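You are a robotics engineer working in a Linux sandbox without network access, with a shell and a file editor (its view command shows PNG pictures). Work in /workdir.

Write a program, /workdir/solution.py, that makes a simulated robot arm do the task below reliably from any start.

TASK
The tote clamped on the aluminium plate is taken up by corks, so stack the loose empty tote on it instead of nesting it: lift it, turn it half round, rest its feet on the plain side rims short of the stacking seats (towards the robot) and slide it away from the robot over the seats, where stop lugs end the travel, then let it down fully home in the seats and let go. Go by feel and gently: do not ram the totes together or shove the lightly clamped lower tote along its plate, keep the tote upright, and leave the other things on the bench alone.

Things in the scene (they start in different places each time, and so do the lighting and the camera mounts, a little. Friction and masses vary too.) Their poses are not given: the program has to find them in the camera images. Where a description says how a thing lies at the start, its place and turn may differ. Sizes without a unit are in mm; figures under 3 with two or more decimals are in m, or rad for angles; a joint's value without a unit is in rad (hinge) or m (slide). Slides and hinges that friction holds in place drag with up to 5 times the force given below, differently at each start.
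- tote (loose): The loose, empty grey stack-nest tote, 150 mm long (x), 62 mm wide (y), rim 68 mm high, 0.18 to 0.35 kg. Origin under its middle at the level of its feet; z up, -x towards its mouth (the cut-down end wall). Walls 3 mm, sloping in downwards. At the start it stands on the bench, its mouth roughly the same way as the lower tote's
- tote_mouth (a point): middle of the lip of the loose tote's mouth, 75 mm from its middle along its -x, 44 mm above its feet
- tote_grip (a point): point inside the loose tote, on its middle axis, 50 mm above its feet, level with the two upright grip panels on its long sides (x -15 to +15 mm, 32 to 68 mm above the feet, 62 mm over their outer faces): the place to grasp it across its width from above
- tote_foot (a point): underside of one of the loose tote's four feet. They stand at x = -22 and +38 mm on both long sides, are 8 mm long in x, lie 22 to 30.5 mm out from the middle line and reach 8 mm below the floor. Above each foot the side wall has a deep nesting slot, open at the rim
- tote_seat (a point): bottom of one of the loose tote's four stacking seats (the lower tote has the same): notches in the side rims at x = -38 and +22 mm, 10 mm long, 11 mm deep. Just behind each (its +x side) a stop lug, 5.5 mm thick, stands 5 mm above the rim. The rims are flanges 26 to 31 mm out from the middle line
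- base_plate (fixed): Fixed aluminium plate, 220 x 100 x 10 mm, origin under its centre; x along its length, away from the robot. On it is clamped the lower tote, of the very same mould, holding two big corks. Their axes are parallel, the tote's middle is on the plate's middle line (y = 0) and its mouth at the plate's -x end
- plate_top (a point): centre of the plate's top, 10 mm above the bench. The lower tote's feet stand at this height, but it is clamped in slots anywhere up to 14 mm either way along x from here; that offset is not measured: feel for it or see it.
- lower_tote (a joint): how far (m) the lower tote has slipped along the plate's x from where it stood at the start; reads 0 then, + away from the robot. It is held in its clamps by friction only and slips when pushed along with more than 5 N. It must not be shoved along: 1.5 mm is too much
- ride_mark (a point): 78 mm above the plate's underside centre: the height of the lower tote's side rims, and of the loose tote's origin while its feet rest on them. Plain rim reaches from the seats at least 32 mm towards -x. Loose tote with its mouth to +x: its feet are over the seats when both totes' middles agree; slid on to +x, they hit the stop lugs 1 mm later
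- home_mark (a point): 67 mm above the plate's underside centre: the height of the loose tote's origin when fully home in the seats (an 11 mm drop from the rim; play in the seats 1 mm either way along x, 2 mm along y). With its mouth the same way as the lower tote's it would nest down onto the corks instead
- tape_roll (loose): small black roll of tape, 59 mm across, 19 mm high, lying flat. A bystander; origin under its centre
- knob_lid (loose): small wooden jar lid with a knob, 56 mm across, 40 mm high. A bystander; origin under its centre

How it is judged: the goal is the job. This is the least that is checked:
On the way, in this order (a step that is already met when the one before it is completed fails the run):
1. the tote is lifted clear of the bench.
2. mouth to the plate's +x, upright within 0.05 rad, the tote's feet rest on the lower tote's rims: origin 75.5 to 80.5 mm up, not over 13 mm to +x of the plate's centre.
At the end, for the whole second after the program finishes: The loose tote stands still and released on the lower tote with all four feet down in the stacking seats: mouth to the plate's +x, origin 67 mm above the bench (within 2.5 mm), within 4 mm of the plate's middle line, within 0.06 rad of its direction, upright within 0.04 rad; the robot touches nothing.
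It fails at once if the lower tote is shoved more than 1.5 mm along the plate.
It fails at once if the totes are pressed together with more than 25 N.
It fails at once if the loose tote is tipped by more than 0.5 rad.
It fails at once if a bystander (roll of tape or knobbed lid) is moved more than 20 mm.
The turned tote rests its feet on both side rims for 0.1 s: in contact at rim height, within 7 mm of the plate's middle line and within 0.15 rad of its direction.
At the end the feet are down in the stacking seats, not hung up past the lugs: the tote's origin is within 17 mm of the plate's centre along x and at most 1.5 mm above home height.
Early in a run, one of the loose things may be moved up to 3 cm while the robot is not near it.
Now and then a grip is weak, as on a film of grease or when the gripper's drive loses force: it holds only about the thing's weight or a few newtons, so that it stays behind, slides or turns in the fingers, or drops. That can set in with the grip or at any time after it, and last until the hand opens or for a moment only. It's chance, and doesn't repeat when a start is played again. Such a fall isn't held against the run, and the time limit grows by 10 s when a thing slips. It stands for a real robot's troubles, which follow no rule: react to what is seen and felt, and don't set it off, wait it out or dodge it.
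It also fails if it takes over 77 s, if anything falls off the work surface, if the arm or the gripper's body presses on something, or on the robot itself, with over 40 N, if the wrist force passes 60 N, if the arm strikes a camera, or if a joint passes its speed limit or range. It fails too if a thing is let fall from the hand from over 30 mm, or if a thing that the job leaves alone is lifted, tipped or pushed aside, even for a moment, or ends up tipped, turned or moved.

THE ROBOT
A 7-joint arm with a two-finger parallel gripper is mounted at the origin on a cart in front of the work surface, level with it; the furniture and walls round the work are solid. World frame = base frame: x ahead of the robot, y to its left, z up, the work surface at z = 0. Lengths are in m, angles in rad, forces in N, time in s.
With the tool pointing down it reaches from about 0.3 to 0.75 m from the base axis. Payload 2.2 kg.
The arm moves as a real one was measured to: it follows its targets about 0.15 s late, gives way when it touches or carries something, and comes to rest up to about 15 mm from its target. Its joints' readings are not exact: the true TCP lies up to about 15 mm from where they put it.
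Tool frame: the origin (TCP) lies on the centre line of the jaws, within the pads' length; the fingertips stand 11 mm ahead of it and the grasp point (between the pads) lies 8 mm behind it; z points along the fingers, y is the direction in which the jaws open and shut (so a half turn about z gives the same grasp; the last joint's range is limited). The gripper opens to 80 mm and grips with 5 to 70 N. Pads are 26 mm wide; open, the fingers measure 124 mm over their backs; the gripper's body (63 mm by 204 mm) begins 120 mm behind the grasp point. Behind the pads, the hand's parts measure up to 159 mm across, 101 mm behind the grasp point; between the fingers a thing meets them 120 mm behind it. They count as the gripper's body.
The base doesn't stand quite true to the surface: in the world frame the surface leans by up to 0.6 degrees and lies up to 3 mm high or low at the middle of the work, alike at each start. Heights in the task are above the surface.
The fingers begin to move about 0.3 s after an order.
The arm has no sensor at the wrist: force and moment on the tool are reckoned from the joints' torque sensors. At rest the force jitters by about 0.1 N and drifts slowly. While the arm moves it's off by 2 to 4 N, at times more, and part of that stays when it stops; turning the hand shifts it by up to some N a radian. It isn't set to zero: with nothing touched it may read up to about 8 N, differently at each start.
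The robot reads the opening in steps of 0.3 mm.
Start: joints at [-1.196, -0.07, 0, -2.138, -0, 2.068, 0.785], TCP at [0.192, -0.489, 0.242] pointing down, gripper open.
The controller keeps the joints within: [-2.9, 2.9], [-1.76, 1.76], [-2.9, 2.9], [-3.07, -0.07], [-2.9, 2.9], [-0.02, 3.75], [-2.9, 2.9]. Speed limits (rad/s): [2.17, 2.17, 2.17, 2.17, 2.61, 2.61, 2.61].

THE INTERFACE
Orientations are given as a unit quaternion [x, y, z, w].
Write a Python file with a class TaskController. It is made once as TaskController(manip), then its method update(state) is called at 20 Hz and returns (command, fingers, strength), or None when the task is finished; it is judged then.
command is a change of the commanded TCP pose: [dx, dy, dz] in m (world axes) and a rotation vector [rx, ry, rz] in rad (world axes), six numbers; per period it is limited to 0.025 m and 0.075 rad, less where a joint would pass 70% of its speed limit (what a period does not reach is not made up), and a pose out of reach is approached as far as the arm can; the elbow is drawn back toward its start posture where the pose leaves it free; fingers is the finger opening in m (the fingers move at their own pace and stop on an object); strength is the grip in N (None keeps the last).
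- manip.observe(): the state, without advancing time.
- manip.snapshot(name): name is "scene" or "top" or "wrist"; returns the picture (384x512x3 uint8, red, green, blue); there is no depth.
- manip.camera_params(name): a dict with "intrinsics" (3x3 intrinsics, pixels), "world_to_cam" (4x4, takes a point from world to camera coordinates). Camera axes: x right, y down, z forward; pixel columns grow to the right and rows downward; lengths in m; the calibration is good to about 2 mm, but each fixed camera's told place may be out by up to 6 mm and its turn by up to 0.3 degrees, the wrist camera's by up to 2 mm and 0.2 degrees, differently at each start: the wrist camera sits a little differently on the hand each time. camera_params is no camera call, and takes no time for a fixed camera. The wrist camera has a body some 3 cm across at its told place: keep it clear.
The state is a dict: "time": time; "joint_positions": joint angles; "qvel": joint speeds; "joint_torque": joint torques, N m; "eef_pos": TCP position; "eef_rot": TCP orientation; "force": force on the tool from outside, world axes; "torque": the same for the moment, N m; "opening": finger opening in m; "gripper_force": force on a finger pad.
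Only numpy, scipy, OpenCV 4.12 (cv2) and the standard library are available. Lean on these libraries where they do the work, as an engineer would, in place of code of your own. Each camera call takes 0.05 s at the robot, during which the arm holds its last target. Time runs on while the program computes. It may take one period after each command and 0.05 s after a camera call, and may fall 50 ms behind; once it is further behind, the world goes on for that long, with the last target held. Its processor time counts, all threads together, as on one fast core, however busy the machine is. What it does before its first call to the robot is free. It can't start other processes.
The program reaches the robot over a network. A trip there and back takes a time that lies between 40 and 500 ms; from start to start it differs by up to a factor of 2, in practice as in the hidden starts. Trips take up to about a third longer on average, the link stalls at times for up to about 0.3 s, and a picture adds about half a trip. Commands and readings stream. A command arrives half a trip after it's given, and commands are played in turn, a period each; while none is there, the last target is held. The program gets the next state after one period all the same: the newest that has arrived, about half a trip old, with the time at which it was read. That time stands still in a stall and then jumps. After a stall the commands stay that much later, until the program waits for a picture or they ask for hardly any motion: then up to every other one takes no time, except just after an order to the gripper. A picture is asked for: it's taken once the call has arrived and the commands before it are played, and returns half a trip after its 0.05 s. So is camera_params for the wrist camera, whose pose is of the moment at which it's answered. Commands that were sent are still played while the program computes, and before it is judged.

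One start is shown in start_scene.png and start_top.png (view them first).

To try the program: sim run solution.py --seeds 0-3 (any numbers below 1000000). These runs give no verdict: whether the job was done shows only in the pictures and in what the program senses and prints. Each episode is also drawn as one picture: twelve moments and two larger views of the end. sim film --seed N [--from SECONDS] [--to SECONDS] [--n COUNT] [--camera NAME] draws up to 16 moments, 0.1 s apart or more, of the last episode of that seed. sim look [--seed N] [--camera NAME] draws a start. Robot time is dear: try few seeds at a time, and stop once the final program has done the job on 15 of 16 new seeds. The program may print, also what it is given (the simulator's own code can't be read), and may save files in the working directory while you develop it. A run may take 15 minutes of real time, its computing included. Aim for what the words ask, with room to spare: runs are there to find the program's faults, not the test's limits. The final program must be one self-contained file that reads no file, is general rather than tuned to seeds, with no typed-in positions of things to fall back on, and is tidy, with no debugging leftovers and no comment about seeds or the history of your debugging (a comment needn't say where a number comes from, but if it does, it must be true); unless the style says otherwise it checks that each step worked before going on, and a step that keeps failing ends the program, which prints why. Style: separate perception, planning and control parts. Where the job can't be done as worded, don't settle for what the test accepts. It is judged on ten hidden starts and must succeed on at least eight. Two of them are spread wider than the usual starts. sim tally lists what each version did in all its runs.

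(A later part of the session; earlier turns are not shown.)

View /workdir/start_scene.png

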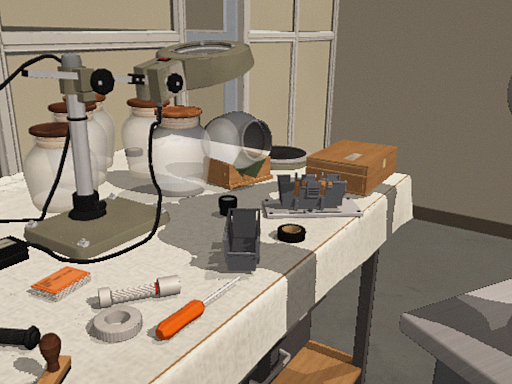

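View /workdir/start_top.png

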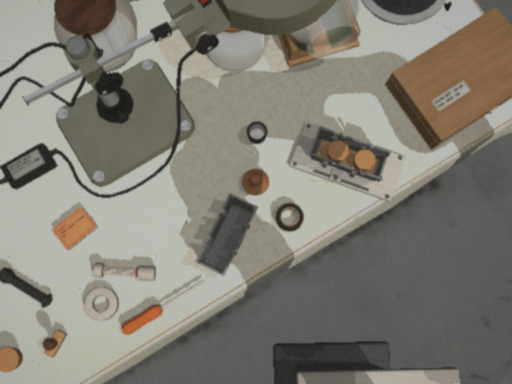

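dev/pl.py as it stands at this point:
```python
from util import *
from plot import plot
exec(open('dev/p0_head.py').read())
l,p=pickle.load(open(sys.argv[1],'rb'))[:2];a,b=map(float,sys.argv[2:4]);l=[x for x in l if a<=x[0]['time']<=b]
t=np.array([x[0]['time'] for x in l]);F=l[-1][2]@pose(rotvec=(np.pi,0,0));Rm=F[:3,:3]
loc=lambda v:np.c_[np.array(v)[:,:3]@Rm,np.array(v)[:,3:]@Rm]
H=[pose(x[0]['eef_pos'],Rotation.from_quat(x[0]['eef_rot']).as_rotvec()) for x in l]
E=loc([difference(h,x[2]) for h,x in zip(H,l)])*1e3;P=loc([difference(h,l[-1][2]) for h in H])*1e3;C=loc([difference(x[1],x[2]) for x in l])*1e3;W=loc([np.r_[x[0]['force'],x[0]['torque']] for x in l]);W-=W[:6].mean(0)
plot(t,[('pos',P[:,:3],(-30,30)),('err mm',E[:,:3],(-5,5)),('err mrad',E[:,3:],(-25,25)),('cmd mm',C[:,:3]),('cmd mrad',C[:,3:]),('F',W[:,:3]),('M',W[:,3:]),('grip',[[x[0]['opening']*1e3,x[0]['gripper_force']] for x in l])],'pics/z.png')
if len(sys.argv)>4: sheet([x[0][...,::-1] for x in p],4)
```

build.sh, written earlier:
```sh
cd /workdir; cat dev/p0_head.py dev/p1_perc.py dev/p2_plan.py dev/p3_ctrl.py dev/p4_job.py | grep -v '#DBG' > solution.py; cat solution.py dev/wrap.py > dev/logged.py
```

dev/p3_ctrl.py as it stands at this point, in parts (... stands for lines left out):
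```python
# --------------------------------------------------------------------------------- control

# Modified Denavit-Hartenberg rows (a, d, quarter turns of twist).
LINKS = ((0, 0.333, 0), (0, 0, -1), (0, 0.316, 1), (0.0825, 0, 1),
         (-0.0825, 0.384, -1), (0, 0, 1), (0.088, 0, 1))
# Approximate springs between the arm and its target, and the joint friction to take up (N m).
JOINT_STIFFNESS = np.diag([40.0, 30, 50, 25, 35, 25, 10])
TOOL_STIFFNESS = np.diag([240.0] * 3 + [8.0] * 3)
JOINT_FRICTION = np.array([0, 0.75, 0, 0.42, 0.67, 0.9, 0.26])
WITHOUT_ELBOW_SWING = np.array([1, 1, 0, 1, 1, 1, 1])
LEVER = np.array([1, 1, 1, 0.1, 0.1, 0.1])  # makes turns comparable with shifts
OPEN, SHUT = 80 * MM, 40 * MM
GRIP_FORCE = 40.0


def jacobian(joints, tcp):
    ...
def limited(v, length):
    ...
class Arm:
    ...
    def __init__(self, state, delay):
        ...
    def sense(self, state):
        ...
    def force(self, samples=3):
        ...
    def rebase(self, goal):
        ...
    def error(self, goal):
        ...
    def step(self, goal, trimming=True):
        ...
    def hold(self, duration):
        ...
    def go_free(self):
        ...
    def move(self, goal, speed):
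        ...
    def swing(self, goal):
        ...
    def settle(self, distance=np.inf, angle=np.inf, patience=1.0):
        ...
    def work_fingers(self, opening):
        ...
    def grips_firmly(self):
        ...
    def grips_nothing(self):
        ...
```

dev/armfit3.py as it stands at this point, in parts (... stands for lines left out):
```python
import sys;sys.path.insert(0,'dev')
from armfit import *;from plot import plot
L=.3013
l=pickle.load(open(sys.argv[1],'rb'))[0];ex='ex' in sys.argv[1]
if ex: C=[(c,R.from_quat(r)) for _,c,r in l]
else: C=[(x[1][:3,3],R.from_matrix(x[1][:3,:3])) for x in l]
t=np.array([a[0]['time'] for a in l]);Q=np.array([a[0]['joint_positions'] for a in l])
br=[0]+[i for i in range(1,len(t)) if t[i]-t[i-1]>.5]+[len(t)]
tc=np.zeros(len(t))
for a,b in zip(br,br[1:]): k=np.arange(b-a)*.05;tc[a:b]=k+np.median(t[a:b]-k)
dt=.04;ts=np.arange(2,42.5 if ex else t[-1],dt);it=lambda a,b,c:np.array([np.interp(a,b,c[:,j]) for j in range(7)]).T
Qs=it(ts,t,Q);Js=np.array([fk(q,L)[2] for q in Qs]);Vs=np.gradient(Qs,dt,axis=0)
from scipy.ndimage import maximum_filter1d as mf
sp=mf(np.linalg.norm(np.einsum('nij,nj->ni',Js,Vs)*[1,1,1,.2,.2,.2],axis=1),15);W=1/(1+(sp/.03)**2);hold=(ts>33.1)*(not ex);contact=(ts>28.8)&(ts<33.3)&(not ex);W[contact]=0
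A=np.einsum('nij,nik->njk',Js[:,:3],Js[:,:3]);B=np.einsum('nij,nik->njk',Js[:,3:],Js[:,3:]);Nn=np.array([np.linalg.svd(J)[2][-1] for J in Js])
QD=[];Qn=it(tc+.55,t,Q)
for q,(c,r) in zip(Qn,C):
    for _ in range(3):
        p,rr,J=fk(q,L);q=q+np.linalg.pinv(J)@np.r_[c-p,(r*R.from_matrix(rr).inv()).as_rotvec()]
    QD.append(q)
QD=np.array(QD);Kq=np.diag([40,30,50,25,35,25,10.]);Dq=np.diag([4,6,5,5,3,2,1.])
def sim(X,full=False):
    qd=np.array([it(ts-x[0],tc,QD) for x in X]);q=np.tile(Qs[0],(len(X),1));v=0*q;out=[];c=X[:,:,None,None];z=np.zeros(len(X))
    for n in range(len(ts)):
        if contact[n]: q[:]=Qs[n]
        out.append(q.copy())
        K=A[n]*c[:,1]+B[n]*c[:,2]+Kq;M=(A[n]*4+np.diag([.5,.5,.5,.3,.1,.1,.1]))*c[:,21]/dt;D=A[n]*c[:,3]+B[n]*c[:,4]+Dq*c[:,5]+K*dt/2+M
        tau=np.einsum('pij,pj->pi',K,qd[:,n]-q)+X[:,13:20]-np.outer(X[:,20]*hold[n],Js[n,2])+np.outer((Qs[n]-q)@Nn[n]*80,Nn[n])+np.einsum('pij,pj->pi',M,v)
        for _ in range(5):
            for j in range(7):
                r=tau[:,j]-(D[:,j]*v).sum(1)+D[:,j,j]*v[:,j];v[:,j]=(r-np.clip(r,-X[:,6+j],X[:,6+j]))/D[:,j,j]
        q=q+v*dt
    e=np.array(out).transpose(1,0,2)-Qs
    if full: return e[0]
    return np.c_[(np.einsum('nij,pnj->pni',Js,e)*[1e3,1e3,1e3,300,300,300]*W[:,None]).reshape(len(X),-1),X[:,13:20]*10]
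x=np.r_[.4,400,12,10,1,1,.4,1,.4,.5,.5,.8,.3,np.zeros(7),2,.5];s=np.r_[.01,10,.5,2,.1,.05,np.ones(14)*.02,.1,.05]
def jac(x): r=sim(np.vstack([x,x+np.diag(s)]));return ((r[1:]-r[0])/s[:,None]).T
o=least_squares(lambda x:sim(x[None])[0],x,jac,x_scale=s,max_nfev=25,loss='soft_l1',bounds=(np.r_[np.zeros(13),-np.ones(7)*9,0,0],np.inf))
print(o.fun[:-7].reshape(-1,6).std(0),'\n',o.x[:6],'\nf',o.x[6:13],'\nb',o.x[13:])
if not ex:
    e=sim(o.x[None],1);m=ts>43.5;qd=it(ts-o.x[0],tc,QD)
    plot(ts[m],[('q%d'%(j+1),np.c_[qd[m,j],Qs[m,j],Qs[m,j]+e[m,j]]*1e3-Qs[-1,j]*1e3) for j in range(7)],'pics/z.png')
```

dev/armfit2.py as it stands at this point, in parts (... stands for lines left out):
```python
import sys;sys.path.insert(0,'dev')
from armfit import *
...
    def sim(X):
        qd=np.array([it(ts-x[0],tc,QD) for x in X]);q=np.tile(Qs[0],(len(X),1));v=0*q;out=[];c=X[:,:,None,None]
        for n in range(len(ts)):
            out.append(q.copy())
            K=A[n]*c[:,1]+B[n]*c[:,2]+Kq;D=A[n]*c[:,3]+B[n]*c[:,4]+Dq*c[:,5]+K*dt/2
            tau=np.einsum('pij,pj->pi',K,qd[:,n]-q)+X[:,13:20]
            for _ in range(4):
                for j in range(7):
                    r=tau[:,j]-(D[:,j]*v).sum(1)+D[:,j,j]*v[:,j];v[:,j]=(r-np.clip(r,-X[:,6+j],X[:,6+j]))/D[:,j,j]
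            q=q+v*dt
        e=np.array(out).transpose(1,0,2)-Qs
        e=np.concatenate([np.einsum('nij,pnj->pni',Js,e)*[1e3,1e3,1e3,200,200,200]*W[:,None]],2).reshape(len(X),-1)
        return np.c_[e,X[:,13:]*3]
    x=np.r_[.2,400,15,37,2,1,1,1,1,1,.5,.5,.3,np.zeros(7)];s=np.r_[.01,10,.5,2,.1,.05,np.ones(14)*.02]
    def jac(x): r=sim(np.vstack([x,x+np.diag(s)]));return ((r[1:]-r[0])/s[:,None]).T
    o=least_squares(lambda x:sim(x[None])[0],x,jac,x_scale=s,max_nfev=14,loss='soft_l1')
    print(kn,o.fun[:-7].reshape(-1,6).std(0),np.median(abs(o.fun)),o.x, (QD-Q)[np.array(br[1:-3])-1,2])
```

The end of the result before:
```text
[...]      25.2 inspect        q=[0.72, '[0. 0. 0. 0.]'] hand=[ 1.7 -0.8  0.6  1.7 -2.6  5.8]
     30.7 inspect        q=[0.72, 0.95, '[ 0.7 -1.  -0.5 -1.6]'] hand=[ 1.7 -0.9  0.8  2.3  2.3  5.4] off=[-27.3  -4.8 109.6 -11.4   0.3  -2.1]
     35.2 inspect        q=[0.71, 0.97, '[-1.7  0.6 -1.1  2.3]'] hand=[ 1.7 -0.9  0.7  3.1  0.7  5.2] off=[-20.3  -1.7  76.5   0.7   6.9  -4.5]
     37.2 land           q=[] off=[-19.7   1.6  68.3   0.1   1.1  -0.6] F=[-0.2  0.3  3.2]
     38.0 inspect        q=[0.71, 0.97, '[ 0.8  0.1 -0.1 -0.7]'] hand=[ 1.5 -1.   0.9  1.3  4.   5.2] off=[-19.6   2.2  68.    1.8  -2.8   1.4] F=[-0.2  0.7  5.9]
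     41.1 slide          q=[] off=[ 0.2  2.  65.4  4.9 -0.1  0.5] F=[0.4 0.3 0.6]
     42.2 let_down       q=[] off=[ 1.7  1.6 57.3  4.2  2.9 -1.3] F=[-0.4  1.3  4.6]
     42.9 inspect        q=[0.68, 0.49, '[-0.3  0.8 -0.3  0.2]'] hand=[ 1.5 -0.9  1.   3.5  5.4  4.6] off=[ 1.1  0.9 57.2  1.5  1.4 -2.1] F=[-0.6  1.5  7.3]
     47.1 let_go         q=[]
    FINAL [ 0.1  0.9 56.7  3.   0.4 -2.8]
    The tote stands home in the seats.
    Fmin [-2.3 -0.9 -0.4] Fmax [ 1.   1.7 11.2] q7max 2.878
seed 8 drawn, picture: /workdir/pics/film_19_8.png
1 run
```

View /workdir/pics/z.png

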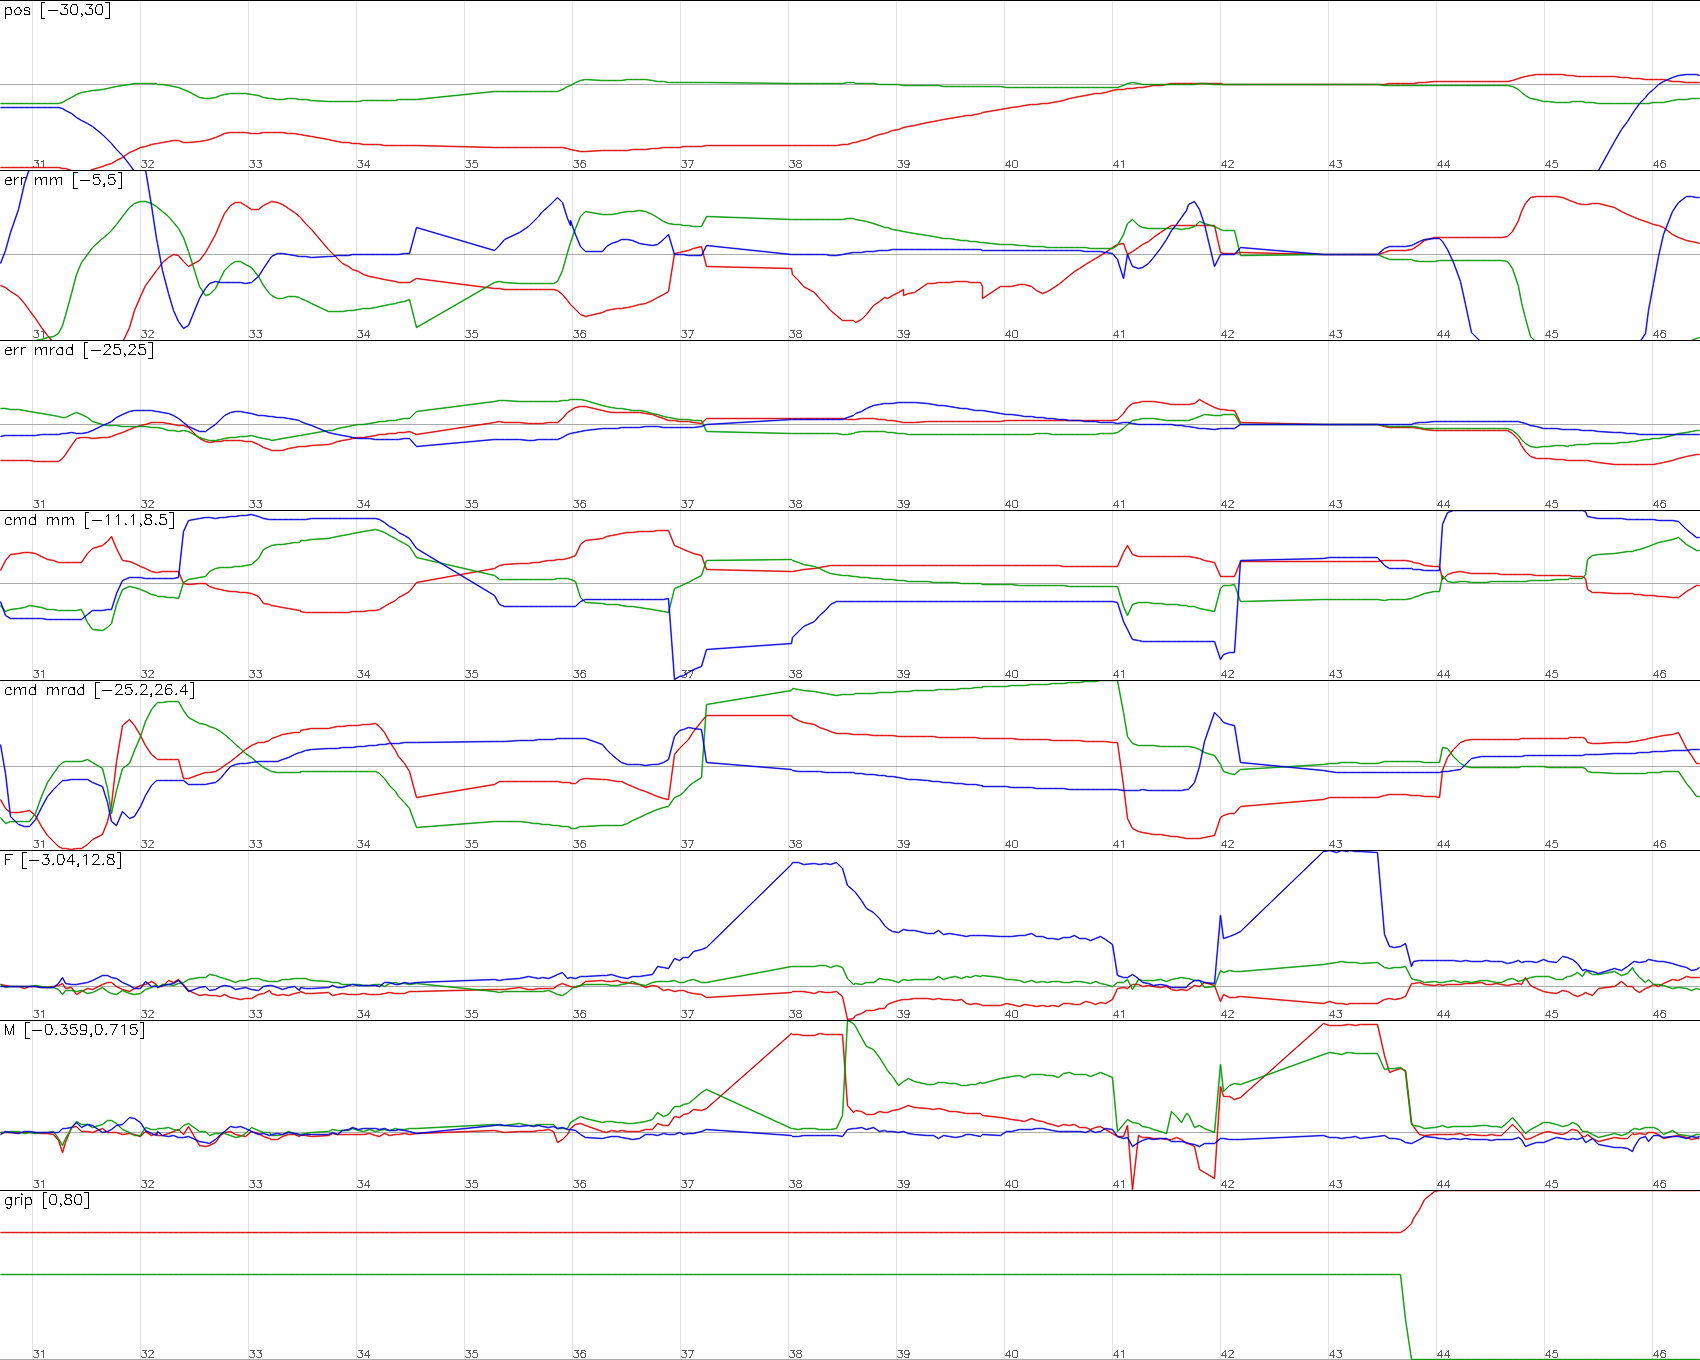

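```bash
cd /workdir; sed -i 's/np.diag(\[40.0, 30, 50, 25, 35, 25, 10\])/np.diag([80.0, 60, 100, 50, 70, 50, 20])/; s/\[240.0\] \* 3 + \[8.0\] \* 3/[480.0] * 3 + [16.0] * 3/; s/\[0, 0.75, 0, 0.42, 0.67, 0.9, 0.26\]/[0, 1.5, 0, 0.84, 1.34, 1.8, 0.52]/' dev/p3_ctrl.py; sh dev/build.sh; sim run dev/logged.py --seeds 1-3
```

View /workdir/pics/film_19_8.png

```text
seed 1: ran (68.71 s, 2.57 s of it while the program computed)
  peaks (forces smoothed over 0.04 s; joint_speed as a share of its limit): {'wrist_N': 4.33, 'joint_speed': 0.39}
  printed:
      6.0 locate_lower   q=[0.74, 0.75]
       lower [ 14.3 -15.5   8.3  -1.  -28.6   0. ] -4.9 delay 0.6 id 46567
      8.7 locate_loose   q=[0.74]
     15.8 grip           q=[0.67] hand=[-2.6 -1.7  2.7  0.6  7.1  6.3]
     18.1 inspect        q=[0.63, '[0. 0. 0. 0.]'] hand=[-2.5 -1.7  2.7  1.3  5.6  5.7]
     20.6 inspect        q=[0.61, 0.84, '[0.7 3.2 0.4 4.8]'] hand=[-2.4 -1.8  2.6 -0.1  5.3  6.5] off=[-26.8   2.2 106.2   6.4   0.3  -1.8]
     25.1 inspect        q=[0.62, 0.78, '[ 0.  -1.1 -0.1  2.3]'] hand=[-2.5 -1.8  2.6  0.3  6.   6.5] off=[-17.6  -1.   78.2  -2.6  -2.5  -5. ]
     27.9 land           q=[] off=[-20.   -0.9  67.   -2.    1.   -0.2] F=[-0.4  0.1  3.3]
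     28.5 inspect        q=[0.62, 0.76, '[-1.  -0.1 -0.8  1.1]'] hand=[-2.4 -1.8  2.6 -0.1  4.8  6.3] off=[-20.7  -2.3  67.9  -1.4   1.8  -3.8] F=[-0.2 -0.2  3.4]
     33.2 slide          q=[] off=[ 0.3  1.8 65.3  4.4  1.5 -0.8] F=[-1.5 -0.2  0.7]
     34.6 let_down       q=[] off=[ 1.8  1.8 56.9 -1.3 -1.2  0.2] F=[-1.1  0.4  2.5]
     35.1 inspect        q=[0.61, 0.44, '[-0.4  0.8 -0.1  0.9]'] hand=[-2.3 -1.8  2.6 -0.3  1.9  6.2] off=[ 1.3  0.8 56.9  1.   2.9 -0.7] F=[-1.6  0.9  3.3]
     39.3 let_go         q=[]
    FINAL [-0.3  2.  54.1  2.   0.6 -0.9]
     44.5 grip           q=[0.66] hand=[ 0.1 -2.  -3.2 -3.4 -1.2  1.2] off=[ 1.1 -1.3 56.8 -1.9  2.1 -0.4] F=[-1.2  0.1  3.4]
     45.9 inspect        q=[0.61, '[0. 0. 0. 0.]'] hand=[ 0.3 -1.9 -3.2 -2.8 -4.3  1.5] off=[ -0.3  -0.4 110.3  -1.    6.9  -1.1] F=[-0.4 -1.5 -1. ]
     48.2 inspect        q=[0.61, 0.81, '[ 1.4 -1.1  0.2 -1.2]'] hand=[ 0.2 -1.9 -3.2 -2.9 -3.7  1.4] off=[-26.4   1.9 108.4   1.3   2.8   0.3] F=[-1.2 -0.8 -0.9]
     52.7 inspect        q=[0.61, 0.8, '[-0.5  0.4 -0.3  2. ]'] hand=[ 0.3 -1.9 -3.3 -2.6 -4.7  1.3] off=[-16.5  -0.4  77.8  -1.1  -0.4  -0.6] F=[-1.4 -1.   0.6]
     55.7 land           q=[] off=[-18.5   0.4  68.   -0.8  -0.1  -2.8] F=[-0.   2.1  3.6]
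     56.2 inspect        q=[0.62, 0.78, '[ 0.2 -0.1 -0.2  0.8]'] hand=[ 0.4 -1.9 -3.2 -2.4 -6.3  1.2] off=[-18.4  -0.3  68.3  -0.2   2.1  -3.1] F=[0.1 2.1 3.4]
     60.6 slide          q=[] off=[-0.4  1.2 66.7  2.8  0.8  2.4] F=[-0.4  0.8 -0. ]
     62.5 let_down       q=[] off=[ 1.4  2.1 57.2 -1.1 -1.5  0.6] F=[0.4 2.4 3. ]
     63.1 inspect        q=[0.63, 0.46, '[-0.9  0.7 -0.2 -0.2]'] hand=[ 0.4 -1.9 -2.9 -2.2 -8.9  0.5] off=[ 1.4  0.5 57.7  0.8  2.3  0.1] F=[-0.2  2.3  2.8]
     66.8 let_go         q=[]
    FINAL [ 0.   1.2 55.3 -0.2  0.9 -0.9]
    The tote stands home in the seats.
    Fmin [-2.8 -1.6 -3. ] Fmax [0.6 2.6 4.5] q7max 0.785
seed 2: ran (71.08 s, 0.88 s of it while the program computed)
  peaks (forces smoothed over 0.04 s; joint_speed as a share of its limit): {'wrist_N': 6.46, 'joint_speed': 0.61}
  printed:
      5.7 locate_lower   q=[0.8, 0.8]
       lower [  6.  -10.5   6.9  -8.  -32.1   0. ] 3.4 delay 0.56 id 46567
     10.1 locate_loose   q=[0.76]
     19.8 grip           q=[0.74] hand=[-1.9 -0.1  1.9 -3.   3.7 -2.9]
     21.9 inspect        q=[0.67, '[0. 0. 0. 0.]'] hand=[-1.8 -0.1  1.8 -2.8  2.3 -3.1]
     26.4 inspect        q=[0.73, 0.93, '[ 0.5  1.7 -0.   2. ]'] hand=[-1.7 -0.2  1.7 -2.8  3.5 -2.7] off=[-24.7   2.4 107.2  10.6  -5.5  -0.3]
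     30.6 inspect        q=[0.72, 0.94, '[-0.9  0.9 -0.2  1.5]'] hand=[-1.7 -0.2  1.6 -2.9  3.1 -2.7] off=[-16.2  -1.6  78.7  -1.   -3.1  -0.7]
     33.2 land           q=[] off=[-20.1  -1.4  68.3  -0.4  -1.3  -7. ] F=[-0.3  2.   3.3]
     33.7 inspect        q=[0.72, 0.91, '[ 0.2  0.2 -0.  -0.2]'] hand=[-1.7 -0.2  1.7 -3.2  4.4 -2.6] off=[-20.2  -1.3  68.3   0.1  -2.8  -3.8] F=[-0.3  1.6  3.3]
     37.8 slide          q=[] off=[-0.6  2.2 63.7  4.7  6.7  1.2] F=[ 0.9 -0.2  0.3]
     39.0 let_down       q=[] off=[-0.6  0.2 57.2 -2.9 -2.6 -1.8] F=[1.5 1.4 3.7]
     39.6 inspect        q=[0.69, 0.92, '[ 0.2  0.2 -0.   0.2]'] hand=[-1.8 -0.3  1.8 -3.7  5.2 -2.6] off=[-0.6 -0.4 57.3 -2.5 -3.4 -2.5] F=[1.1 1.5 3.8]
     44.1 let_go         q=[]
    FINAL [ 1.2 -2.8 59.7  0.5 -2.1 -2.7]
     49.0 grip           q=[0.68] hand=[ 1.9  0.  -2.7  2.3  0.9  1.6] off=[-0.6 -0.8 56.7  1.7 -3.5 -1.2] F=[0.6 0.2 7.2]
     50.4 inspect        q=[0.7, '[0. 0. 0. 0.]'] hand=[ 1.9  0.  -2.8  2.  -0.4  1.9] off=[ -0.9  -1.  110.    1.6  -3.4  -1.1] F=[ 1.   0.6 -0.4]
     52.4 inspect        q=[0.73, 0.38, '[0.5 2.6 0.8 1.3]'] hand=[ 1.8  0.1 -2.7  1.8 -0.1  1.7] off=[-24.1  -0.8 109.2  -0.4  -5.6   1.7] F=[ 1.   1.1 -0.5]
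     56.6 inspect        q=[0.7, 0.94, '[-0.6 -3.  -0.3 -1.4]'] hand=[ 1.9  0.1 -2.8  2.1 -0.4  1.7] off=[-14.7   0.4  78.7  -2.9  -1.7   0.8] F=[-0.1  1.1 -0.8]
     59.0 land           q=[] off=[-18.8   0.2  67.7  -0.9   0.7   0.1] F=[-0.6  0.9  2.8]
     59.4 inspect        q=[0.71, 0.93, '[ 0.1  0.1 -0.1 -0.3]'] hand=[ 1.8  0.  -2.6  1.7  1.7  1.9] off=[-18.8   0.2  68.   -0.6  -1.5   0.6] F=[-0.5  1.   3.1]
     63.4 slide          q=[] off=[-0.4  1.2 65.8  2.9  2.6 -1.3] F=[-0.4 -0.5  1.5]
     64.7 let_down       q=[] off=[ 0.   1.6 56.8 -1.2 -1.1  0. ] F=[-0.6 -0.7  2.8]
     65.2 inspect        q=[0.7, 0.44, '[ 0.7  0.6 -0.2 -0.7]'] hand=[ 1.7  0.  -2.6  1.2  2.2  2.1] off=[ 0.4  0.4 57.1 -1.4 -2.3  0.6] F=[-0.6 -0.6  3.3]
     69.2 let_go         q=[]
    FINAL [ 0.8 -1.1 57.7  1.   0.8 -0.3]
    The tote stands home in the seats.
    Fmin [-2.2 -1.7 -2.4] Fmax [2.1 2.1 9.1] q7max 2.885
seed 3: ran (71.75 s, 4.14 s of it while the program computed)
  peaks (forces smoothed over 0.04 s; joint_speed as a share of its limit): {'wrist_N': 5.25, 'joint_speed': 0.26}
  printed:
      6.2 locate_lower   q=[0.78, 0.78]
       lower [ 11.6  -0.4   8.2  -7.4 -28.2   0. ] -10.9 delay 0.67 id 46567
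      9.6 locate_loose   q=[0.68]
     16.3 grip           q=[0.61] hand=[ 2.7 -0.6 -1.5 -2.9 -4.5 -1.9]
     18.7 inspect        q=[0.5, '[0. 0. 0. 0.]'] hand=[ 2.6 -0.6 -1.6 -3.3  0.6 -1.5]
     21.9 inspect        q=[0.53, 0.95, '[ 1.5 -1.2  0.4 -1.4]'] hand=[ 2.6 -0.5 -1.6 -2.3  1.7 -1.2] off=[-23.6   3.8 107.1   3.4  -1.5   5.6]
     26.6 inspect        q=[0.53, 0.96, '[ 0.8  1.5  1.4 -0.1]'] hand=[ 2.6 -0.5 -1.7 -2.7  1.  -1.2] off=[-18.5   0.5  75.7  -0.4   0.1   2.6]
     29.5 land           q=[] off=[-18.7   1.   65.6   0.9   0.2  -1.8] F=[-0.8  1.   3. ]
     30.0 inspect        q=[0.51, 0.93, '[-2.1 -0.3 -1.3  0.4]'] hand=[ 2.4 -0.5 -1.6 -2.9  5.  -0.5] off=[-17.1  -0.7  66.9   1.1  -3.7  -1.2] F=[-0.9  1.   3.9]
     34.0 slide          q=[] off=[-0.2  0.3 65.2  2.1  1.  -2.7] F=[-0.3 -0.1  0.3]
     35.5 let_down       q=[] off=[ 0.9  1.6 56.  -0.5 -0.3  0.5] F=[-0.6 -0.1  2.7]
     36.2 inspect        q=[0.51, 0.49, '[ 0.2  0.8 -0.9 -0.3]'] hand=[ 2.3 -0.6 -1.7 -3.8  5.1 -0.1] off=[ 0.9  0.3 56.7  0.9 -0.1  1.1] F=[-0.7  0.4  3.1]
     40.6 let_go         q=[]
    FINAL [-1.6  2.9 53.5  8.1 -2.  -0.4]
     46.5 grip           q=[0.59] hand=[ 2.1 -0.5 -3.  -2.4 -1.1  2.7] off=[ 0.8 -1.2 56.8  2.2 -5.4  1.2] F=[0.3 2.2 3. ]
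     48.0 inspect        q=[0.52, '[0. 0. 0. 0.]'] hand=[ 2.4 -0.5 -3.2 -1.9 -5.1  2.6] off=[ -0.9  -0.5 108.1   2.5  -1.    3.4] F=[-1.3  0.4 -1.2]
     50.4 inspect        q=[0.53, 0.95, '[ 0.4 -1.4  0.4 -0.3]'] hand=[ 2.4 -0.5 -3.2 -2.1 -4.5  2.4] off=[-24.2   3.1 107.5   3.7   0.1   1.6] F=[-0.5 -0.6  0.5]
     55.0 inspect        q=[0.54, 0.97, '[ 0.9  0.5  0.8 -0.2]'] hand=[ 2.4 -0.5 -3.2 -2.2 -4.5  2.6] off=[-18.6   1.6  75.4   1.5  -0.6  -0.3] F=[-0.8 -0.   0.3]
     57.6 land           q=[] off=[-18.4   1.   66.6   0.4  -0.2   0.5] F=[-0.8  0.1  3.7]
     58.2 inspect        q=[0.53, 0.94, '[-1.5  0.1 -0.6  0.4]'] hand=[ 2.2 -0.5 -3.1 -2.9 -1.2  3.3] off=[-17.5  -0.3  67.3   1.   -3.2   0.8] F=[-1.   0.2  4.3]
     62.5 slide          q=[] off=[-0.1  1.6 65.1  3.   1.4  1.3] F=[-0.4 -0.3  0.8]
     64.2 let_down       q=[] off=[ 1.2  1.6 56.4 -2.5 -0.9  2.1] F=[-0.2  0.8  3.1]
     64.8 inspect        q=[0.52, 0.49, '[ 0.1  0.7 -0.9 -0.7]'] hand=[ 2.1 -0.5 -3.1 -3.3  0.3  3.5] off=[ 1.1  0.3 57.2 -0.4 -1.1  2.5] F=[-0.3  1.3  3.5]
     69.6 let_go         q=[]
    FINAL [ 0.8 -0.7 56.9  0.8 -3.6  0.3]
    The tote stands home in the seats.
    Fmin [-2.6 -1.  -2.7] Fmax [0.7 2.2 5.5] q7max 0.785
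seed 1 drawn, picture: /workdir/pics/film_22_1.png
seed 2 drawn, picture: /workdir/pics/film_22_2.png
seed 3 drawn, picture: /workdir/pics/film_22_3.png
3 run
```

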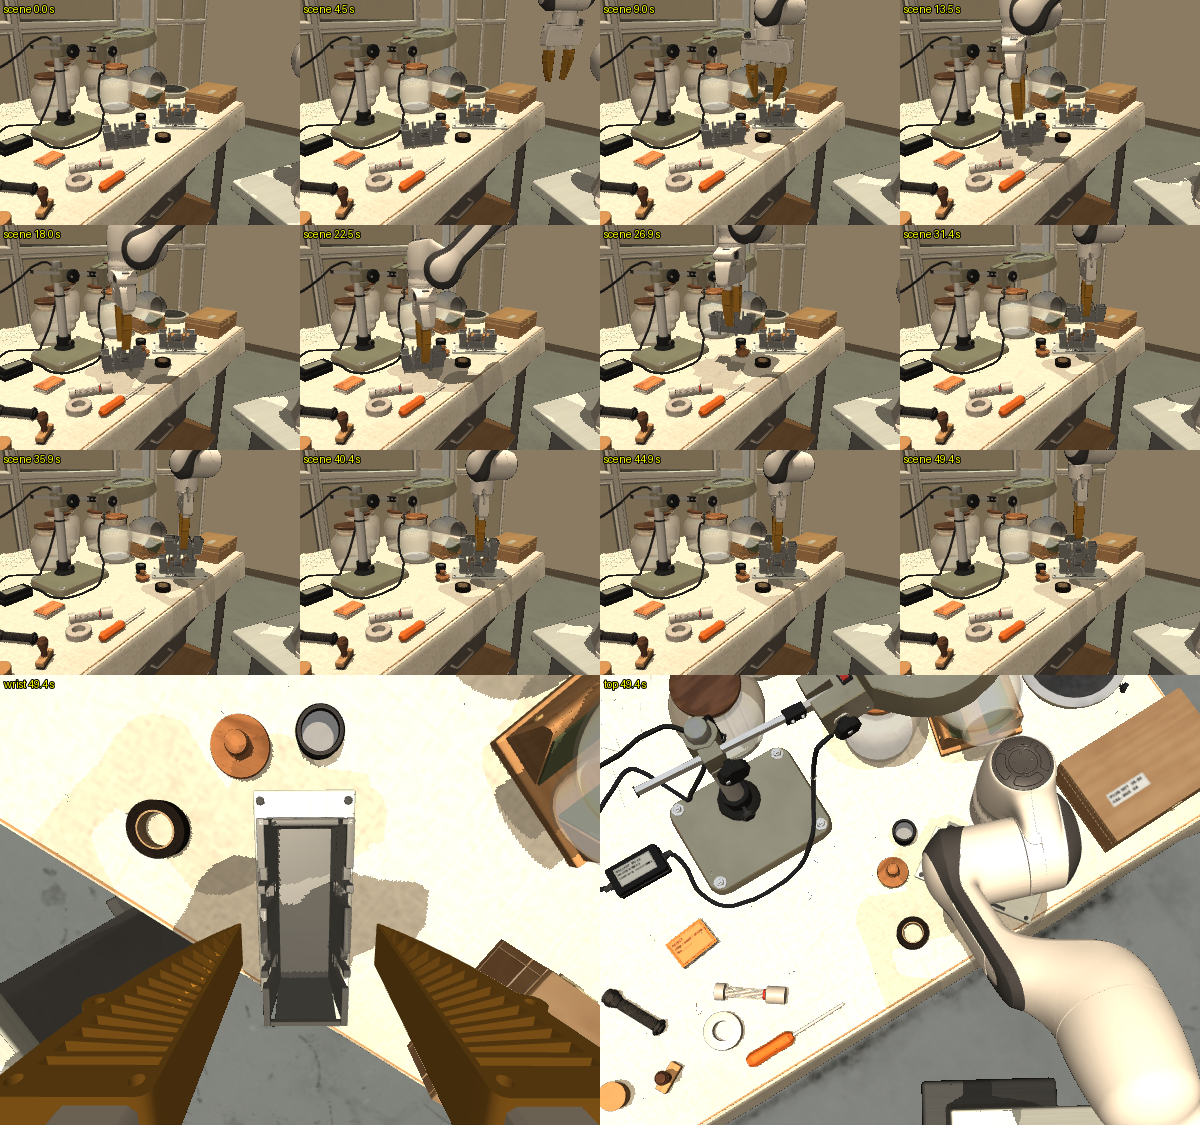

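```bash
cd /workdir; ls -la data/r*; cp data/r46567.pkl data/run_a.pkl; python3 dev/pl.py data/run_a.pkl 19 44 1; cp pics/z.png pics/y.png
python3 - <<'E'
s=open('dev/armfit3.py').read()
s=s.replace("hold=(ts>33.1)*(not ex);contact=(ts>28.8)&(ts<33.3)&(not ex)","op=np.interp(ts,t,[a[0]['opening'] for a in l]);hold=op<.065;contact=(mf(np.interp(ts,t,[0 if a[3] is None else a[3][2] for a in l]),15)>1.6)|(mf(abs(np.gradient(op)),100)>1e-3)")
s=s.replace("br=[0]+[i for i in range(1,len(t)) if t[i]-t[i-1]>.5]","br=[0]+[i for i in range(1,len(t)) if t[i]-t[i-1]>.42]").replace("m=ts>43.5","m=(ts>19)&(ts<44)").replace("np.arange(2,","np.arange(5,")
open('dev/armfit4.py','w').write(s)
E
OMP_NUM_THREADS=1 python3 dev/armfit4.py data/run_a.pkl
python3 - <<'E'
import pickle,numpy as np
np.set_printoptions(precision=1,suppress=True,linewidth=200)
l,p=pickle.load(open('data/run_a.pkl','rb'))[:2]
for i in range(2,len(l)-3):
    a,b,c=l[i-1][0],l[i][0],l[i+2][0]
    if b['time']-a['time']>.42: print(round(a['time'],2),round(b['time'],2),(b['eef_pos']-a['eef_pos'])*1e3,(c['eef_pos']-b['eef_pos'])*1e3,b['qvel']*1e3)
E
```

View /workdir/pics/y.png

View /workdir/pics/z.png

```text
-rw-r--r-- 1 agent agent 12658682 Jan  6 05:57 data/r46567.pkl
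[0.641 0.763 0.837 0.228 0.402 0.403] 
 [  0.627 299.986  12.451  12.034   2.018   0.471] 
f [0.608 0.664 0.11  0.424 0.96  1.088 0.362] 
b [ 0.005  0.187 -0.558  0.052  0.027  0.17   0.013  2.211  0.076]
5.59 6.42 [-0.   2.   1.2] [-0.  -0.1 -0. ] [ 0.6 -0.7 -5.2 -0.9 -1.2 -0.2 -0.4]
8.91 9.78 [-1.6  0.7  2.8] [-0. -0.  0.] [ 1.8 -0.3 -1.8 -0.1  2.3 -0.4 -2.6]
11.51 12.51 [-0.7  1.  -1.1] [ 0. -0.  0.] [-0.5  0.6  1.1 -1.7 -0.   0.3  0.2]
15.55 16.38 [ 0.  -0.5 -0. ] [ 0. -0. -0.] [-1.7 -0.5 -0.1 -1.2  0.5  1.  -1.1]
18.07 19.04 [-2.9 -1.2 16.6] [0. 0. 0.] [ 0.5 -0.5  1.3  0.3  0.4 -0.2  0.7]
21.26 22.25 [ 1.6 -0.8  0.9] [ 0. -0.  0.] [ 0.6  1.3  0.9  0.1 -0.7 -1.8  0.7]
25.95 26.94 [1.9 1.4 2.6] [-0.  0. -0.] [-0.1  0.5 -0.6  0.2 -2.2  0.2 -1. ]
29.47 30.39 [-0.  -0.  -0.1] [0. 0. 0.] [-0.8  0.1  0.1 -0.1 -0.9  0.3 -0.7]
35.51 36.55 [ 1.3  0.  -0.1] [-0. -0. -0.] [ 1.3  0.   0.3 -1.2  0.4 -0.8  1.5]
39.97 40.67 [-5.7 -0.3 -5.5] [ 0. -0.  0.] [ 0.4 -1.2  0.3 -2.1  1.4 -1.8 -0.9]
42.02 42.93 [3.5 0.2 3.2] [-0. -0. -0.] [-0.3  0.2  1.3  1.3  1.   0.5 -0.8]
45.79 46.54 [-0.1 -0.  -0.1] [0. 0. 0.] [-1.2 -0.  -0.5 -2.1 -1.5 -0.4 -0.4]
47.34 48.38 [-4.3 -0.2 32.1] [0. 0. 0.] [-1.   0.3 -0.7  0.4 -1.2  0.3  1.3]
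49.73 50.72 [-1.5  0.  -1.2] [-0. -0. -0.] [-0.6  0.4 -0.7  1.6 -1.3  0.1 -0.7]
54.39 55.33 [1.1 0.  1.5] [ 0. -0. -0.] [ 0.2 -0.8  0.7 -0.7  0.5 -0.1 -0.9]
57.58 58.55 [ 0.  -0.  -0.1] [0. 0. 0.] [-0.1  0.4 -0.  -1.5 -0.6  0.9 -1.1]
64.18 65.22 [ 1.2 -0.2 -0.1] [ 0. -0.  0.] [-1.3 -0.3 -0.4  0.3 -1.3  0.5  0.5]
```

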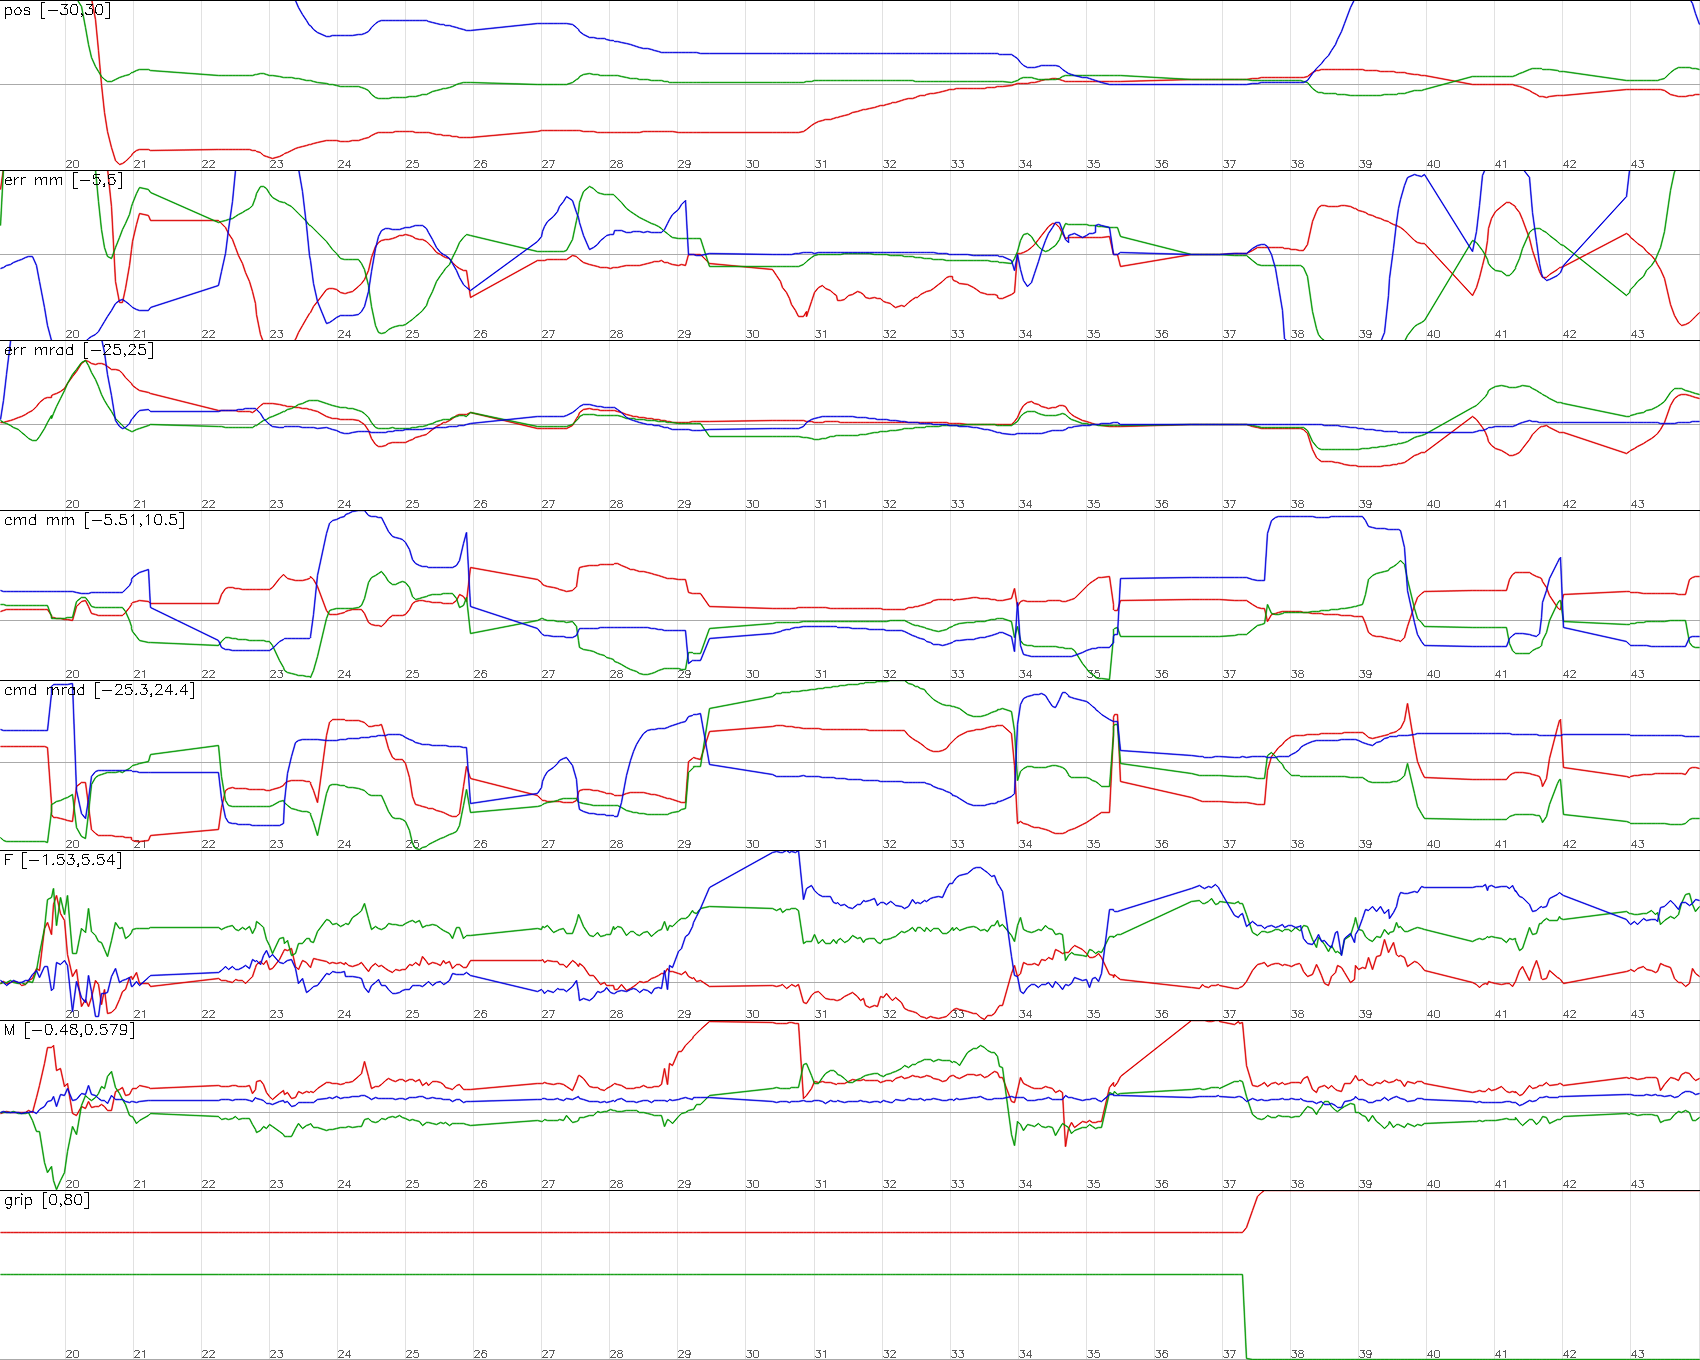

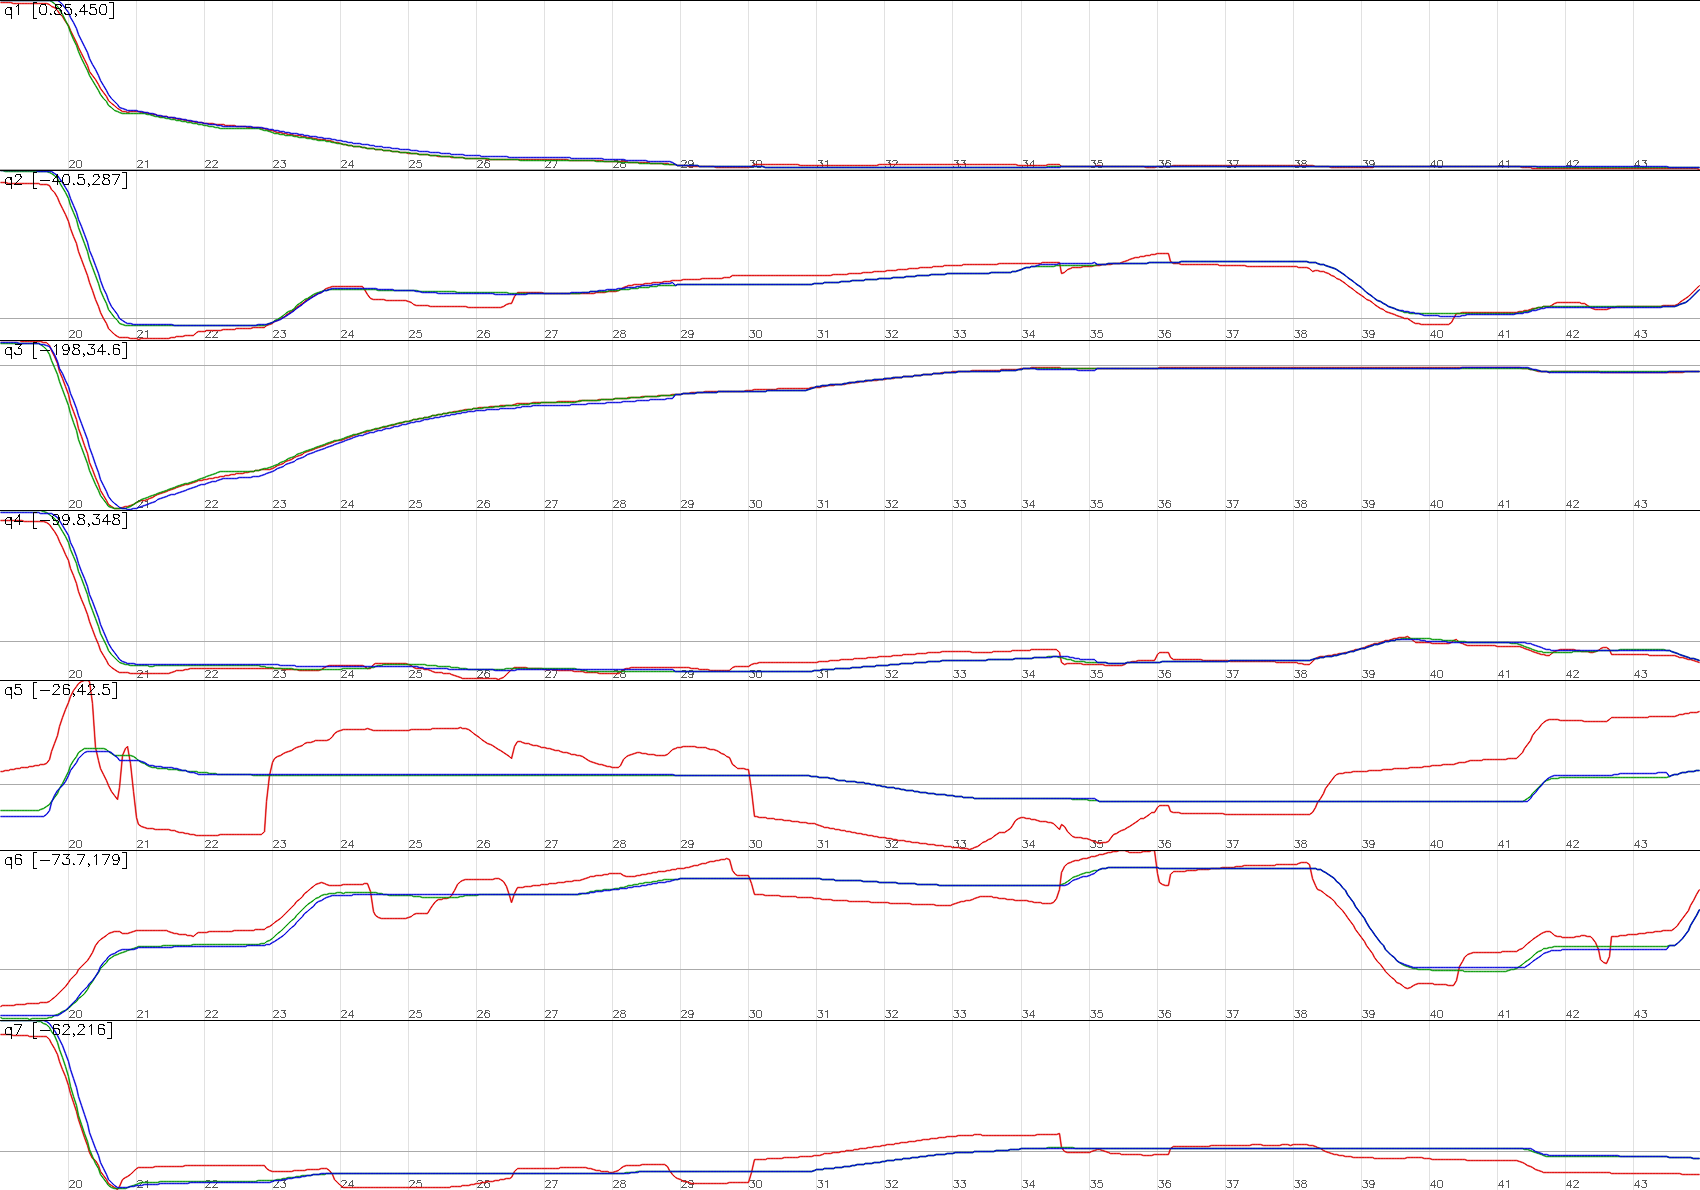

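```bash
cd /workdir; python3 - <<'E'
s=open('dev/armfit4.py').read()
s=s.replace("[0 if a[3] is None else a[3][2] for a in l]","[a[3][2] if len(a)>3 and isinstance(a[3],np.ndarray) else 0 for a in l]")
s=s.replace("dt=.04;","seg=np.searchsorted(br,np.minimum(np.arange(len(t))+1,len(t)-1),'right')-1;ns=seg.max()+1\nfor a in br[1:-1]: tc[a-1]=tc[a]-.05\ndt=.04;")
s=s.replace("QD=np.array(QD);","QD=np.array(QD);ins=np.array([a-1 for a in br[1:-1] if a>1]);QD=np.insert(QD,ins,QD[ins-1],0);seg=np.insert(seg,ins,seg[ins]);tc=np.insert(tc,ins,tc[ins]-.05);")
s=s.replace("it(ts-x[0],tc,QD) for x","it(ts-x[0],tc+x[22:][seg],QD) for x").replace("X[:,13:20]*10]","X[:,13:20]*10,X[:,22:]*20]").replace("o.fun[:-7]","o.fun[:-7-ns]")
s=s.replace("np.zeros(7),2,.5]","np.zeros(7),2,.5,np.zeros(ns)]").replace("*.02,.1,.05]","*.02,.1,.05,np.ones(ns)*.01]").replace("*9,0,0],np.inf)","*9,0,0,-np.ones(ns)],np.inf)").replace("o.x[13:])","o.x[13:22],o.x[22:].round(2),o.cost)")
s=s.replace("    qd=np.array([it","    if len(sys.argv)>2: X=X.copy();X[:,1:3]=400,15\n    qd=np.array([it").replace("if not ex:\n    e=","if 0:\n    e=")
open('dev/armfit5.py','w').write(s)
E
export OMP_NUM_THREADS=1; for a in "" 1; do for f in ex id run_a; do python3 dev/armfit5.py data/$f.pkl $a > /tmp/f_$f$a 2>&1 & done; wait; done; tail -n 6 /tmp/f_*
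```

```text
==> /tmp/f_ex <==
[0.518 0.76  0.468 0.478 0.467 0.53 ] 
 [  0.293 207.727   6.194   0.011   2.587   1.352] 
f [0.103 0.861 0.383 0.539 0.665 1.067 0.275] 
b [ 0.014  0.408 -1.364 -0.258  0.181  0.085 -0.026  4.782  0.674] [ 0.   -0.01  0.03 -0.19 -0.09  0.13 -0.07  0.1  -0.02 -0.01  0.    0.  ] 640.2512162776376

==> /tmp/f_ex1 <==
[0.568 0.922 0.516 0.452 0.475 0.415] 
 [  0.285 260.804   2.564   0.029   5.174   1.625] 
f [0.228 1.117 0.574 0.44  0.765 1.23  0.355] 
b [-0.389  0.767 -1.95  -0.597  0.145 -0.058  0.021 49.317  0.991] [-0.   -0.    0.04 -0.2  -0.05  0.07 -0.06  0.08 -0.06  0.    0.06  0.  ] 719.404768799656

==> /tmp/f_id <==
[0.875 0.849 0.759 0.524 0.601 0.791] 
 [  0.783 174.599   3.881   8.728   0.026   1.312] 
f [0.695 0.673 0.623 0.506 0.764 0.829 0.256] 
b [-0.289  0.358  0.001 -0.092 -0.119  0.043  0.08   0.582  0.767] [-0.   -0.19  0.06 -0.3  -0.1   1.32 -0.03 -0.15 -0.12 -0.26 -0.19 -0.23] 1884.2175681222593

==> /tmp/f_id1 <==
[1.089 1.035 1.011 0.442 0.646 0.499] 
 [  0.711 400.     12.     44.09    1.994   1.664] 
f [0.904 0.919 0.773 0.508 1.008 1.103 0.396] 
b [-0.363  0.657 -0.158 -0.371 -0.1   -0.088  0.094  1.014  1.623] [-0.   -0.14  0.06 -0.18 -0.04  1.51  0.09 -0.12 -0.08 -0.13 -0.2  -0.17] 2305.207831962574

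==> /tmp/f_run_a <==
[0.664 0.786 0.61  0.185 0.352 0.401] 
 [  0.614 337.533  11.871  16.015   1.881   0.436] 
f [0.708 0.7   0.18  0.45  0.952 1.106 0.351] 
b [ 0.047  0.254 -0.691  0.018  0.021  0.157  0.005  2.327  0.009] [ 0.    0.03  0.06  0.01 -0.02  0.17  0.06 -0.01 -0.04 -0.01 -0.05 -0.12  0.    0.33 -0.05 -0.03 -0.03  0.05  0.05] 1009.8525899950571

==> /tmp/f_run_a1 <==
[0.709 0.832 0.64  0.236 0.359 0.289] 
 [  0.576 400.843  11.96   43.813   2.608   0.451] 
f [0.813 0.761 0.13  0.494 0.983 1.201 0.387] 
b [ 0.235  0.24  -1.009  0.008  0.04   0.155 -0.008  2.836  0.409] [-0.   -0.    0.09 -0.   -0.01  0.04 -0.01 -0.05 -0.02 -0.02 -0.1  -0.14 -0.    0.29 -0.06 -0.03 -0.02 -0.01  0.03] 1033.9736891211453
```

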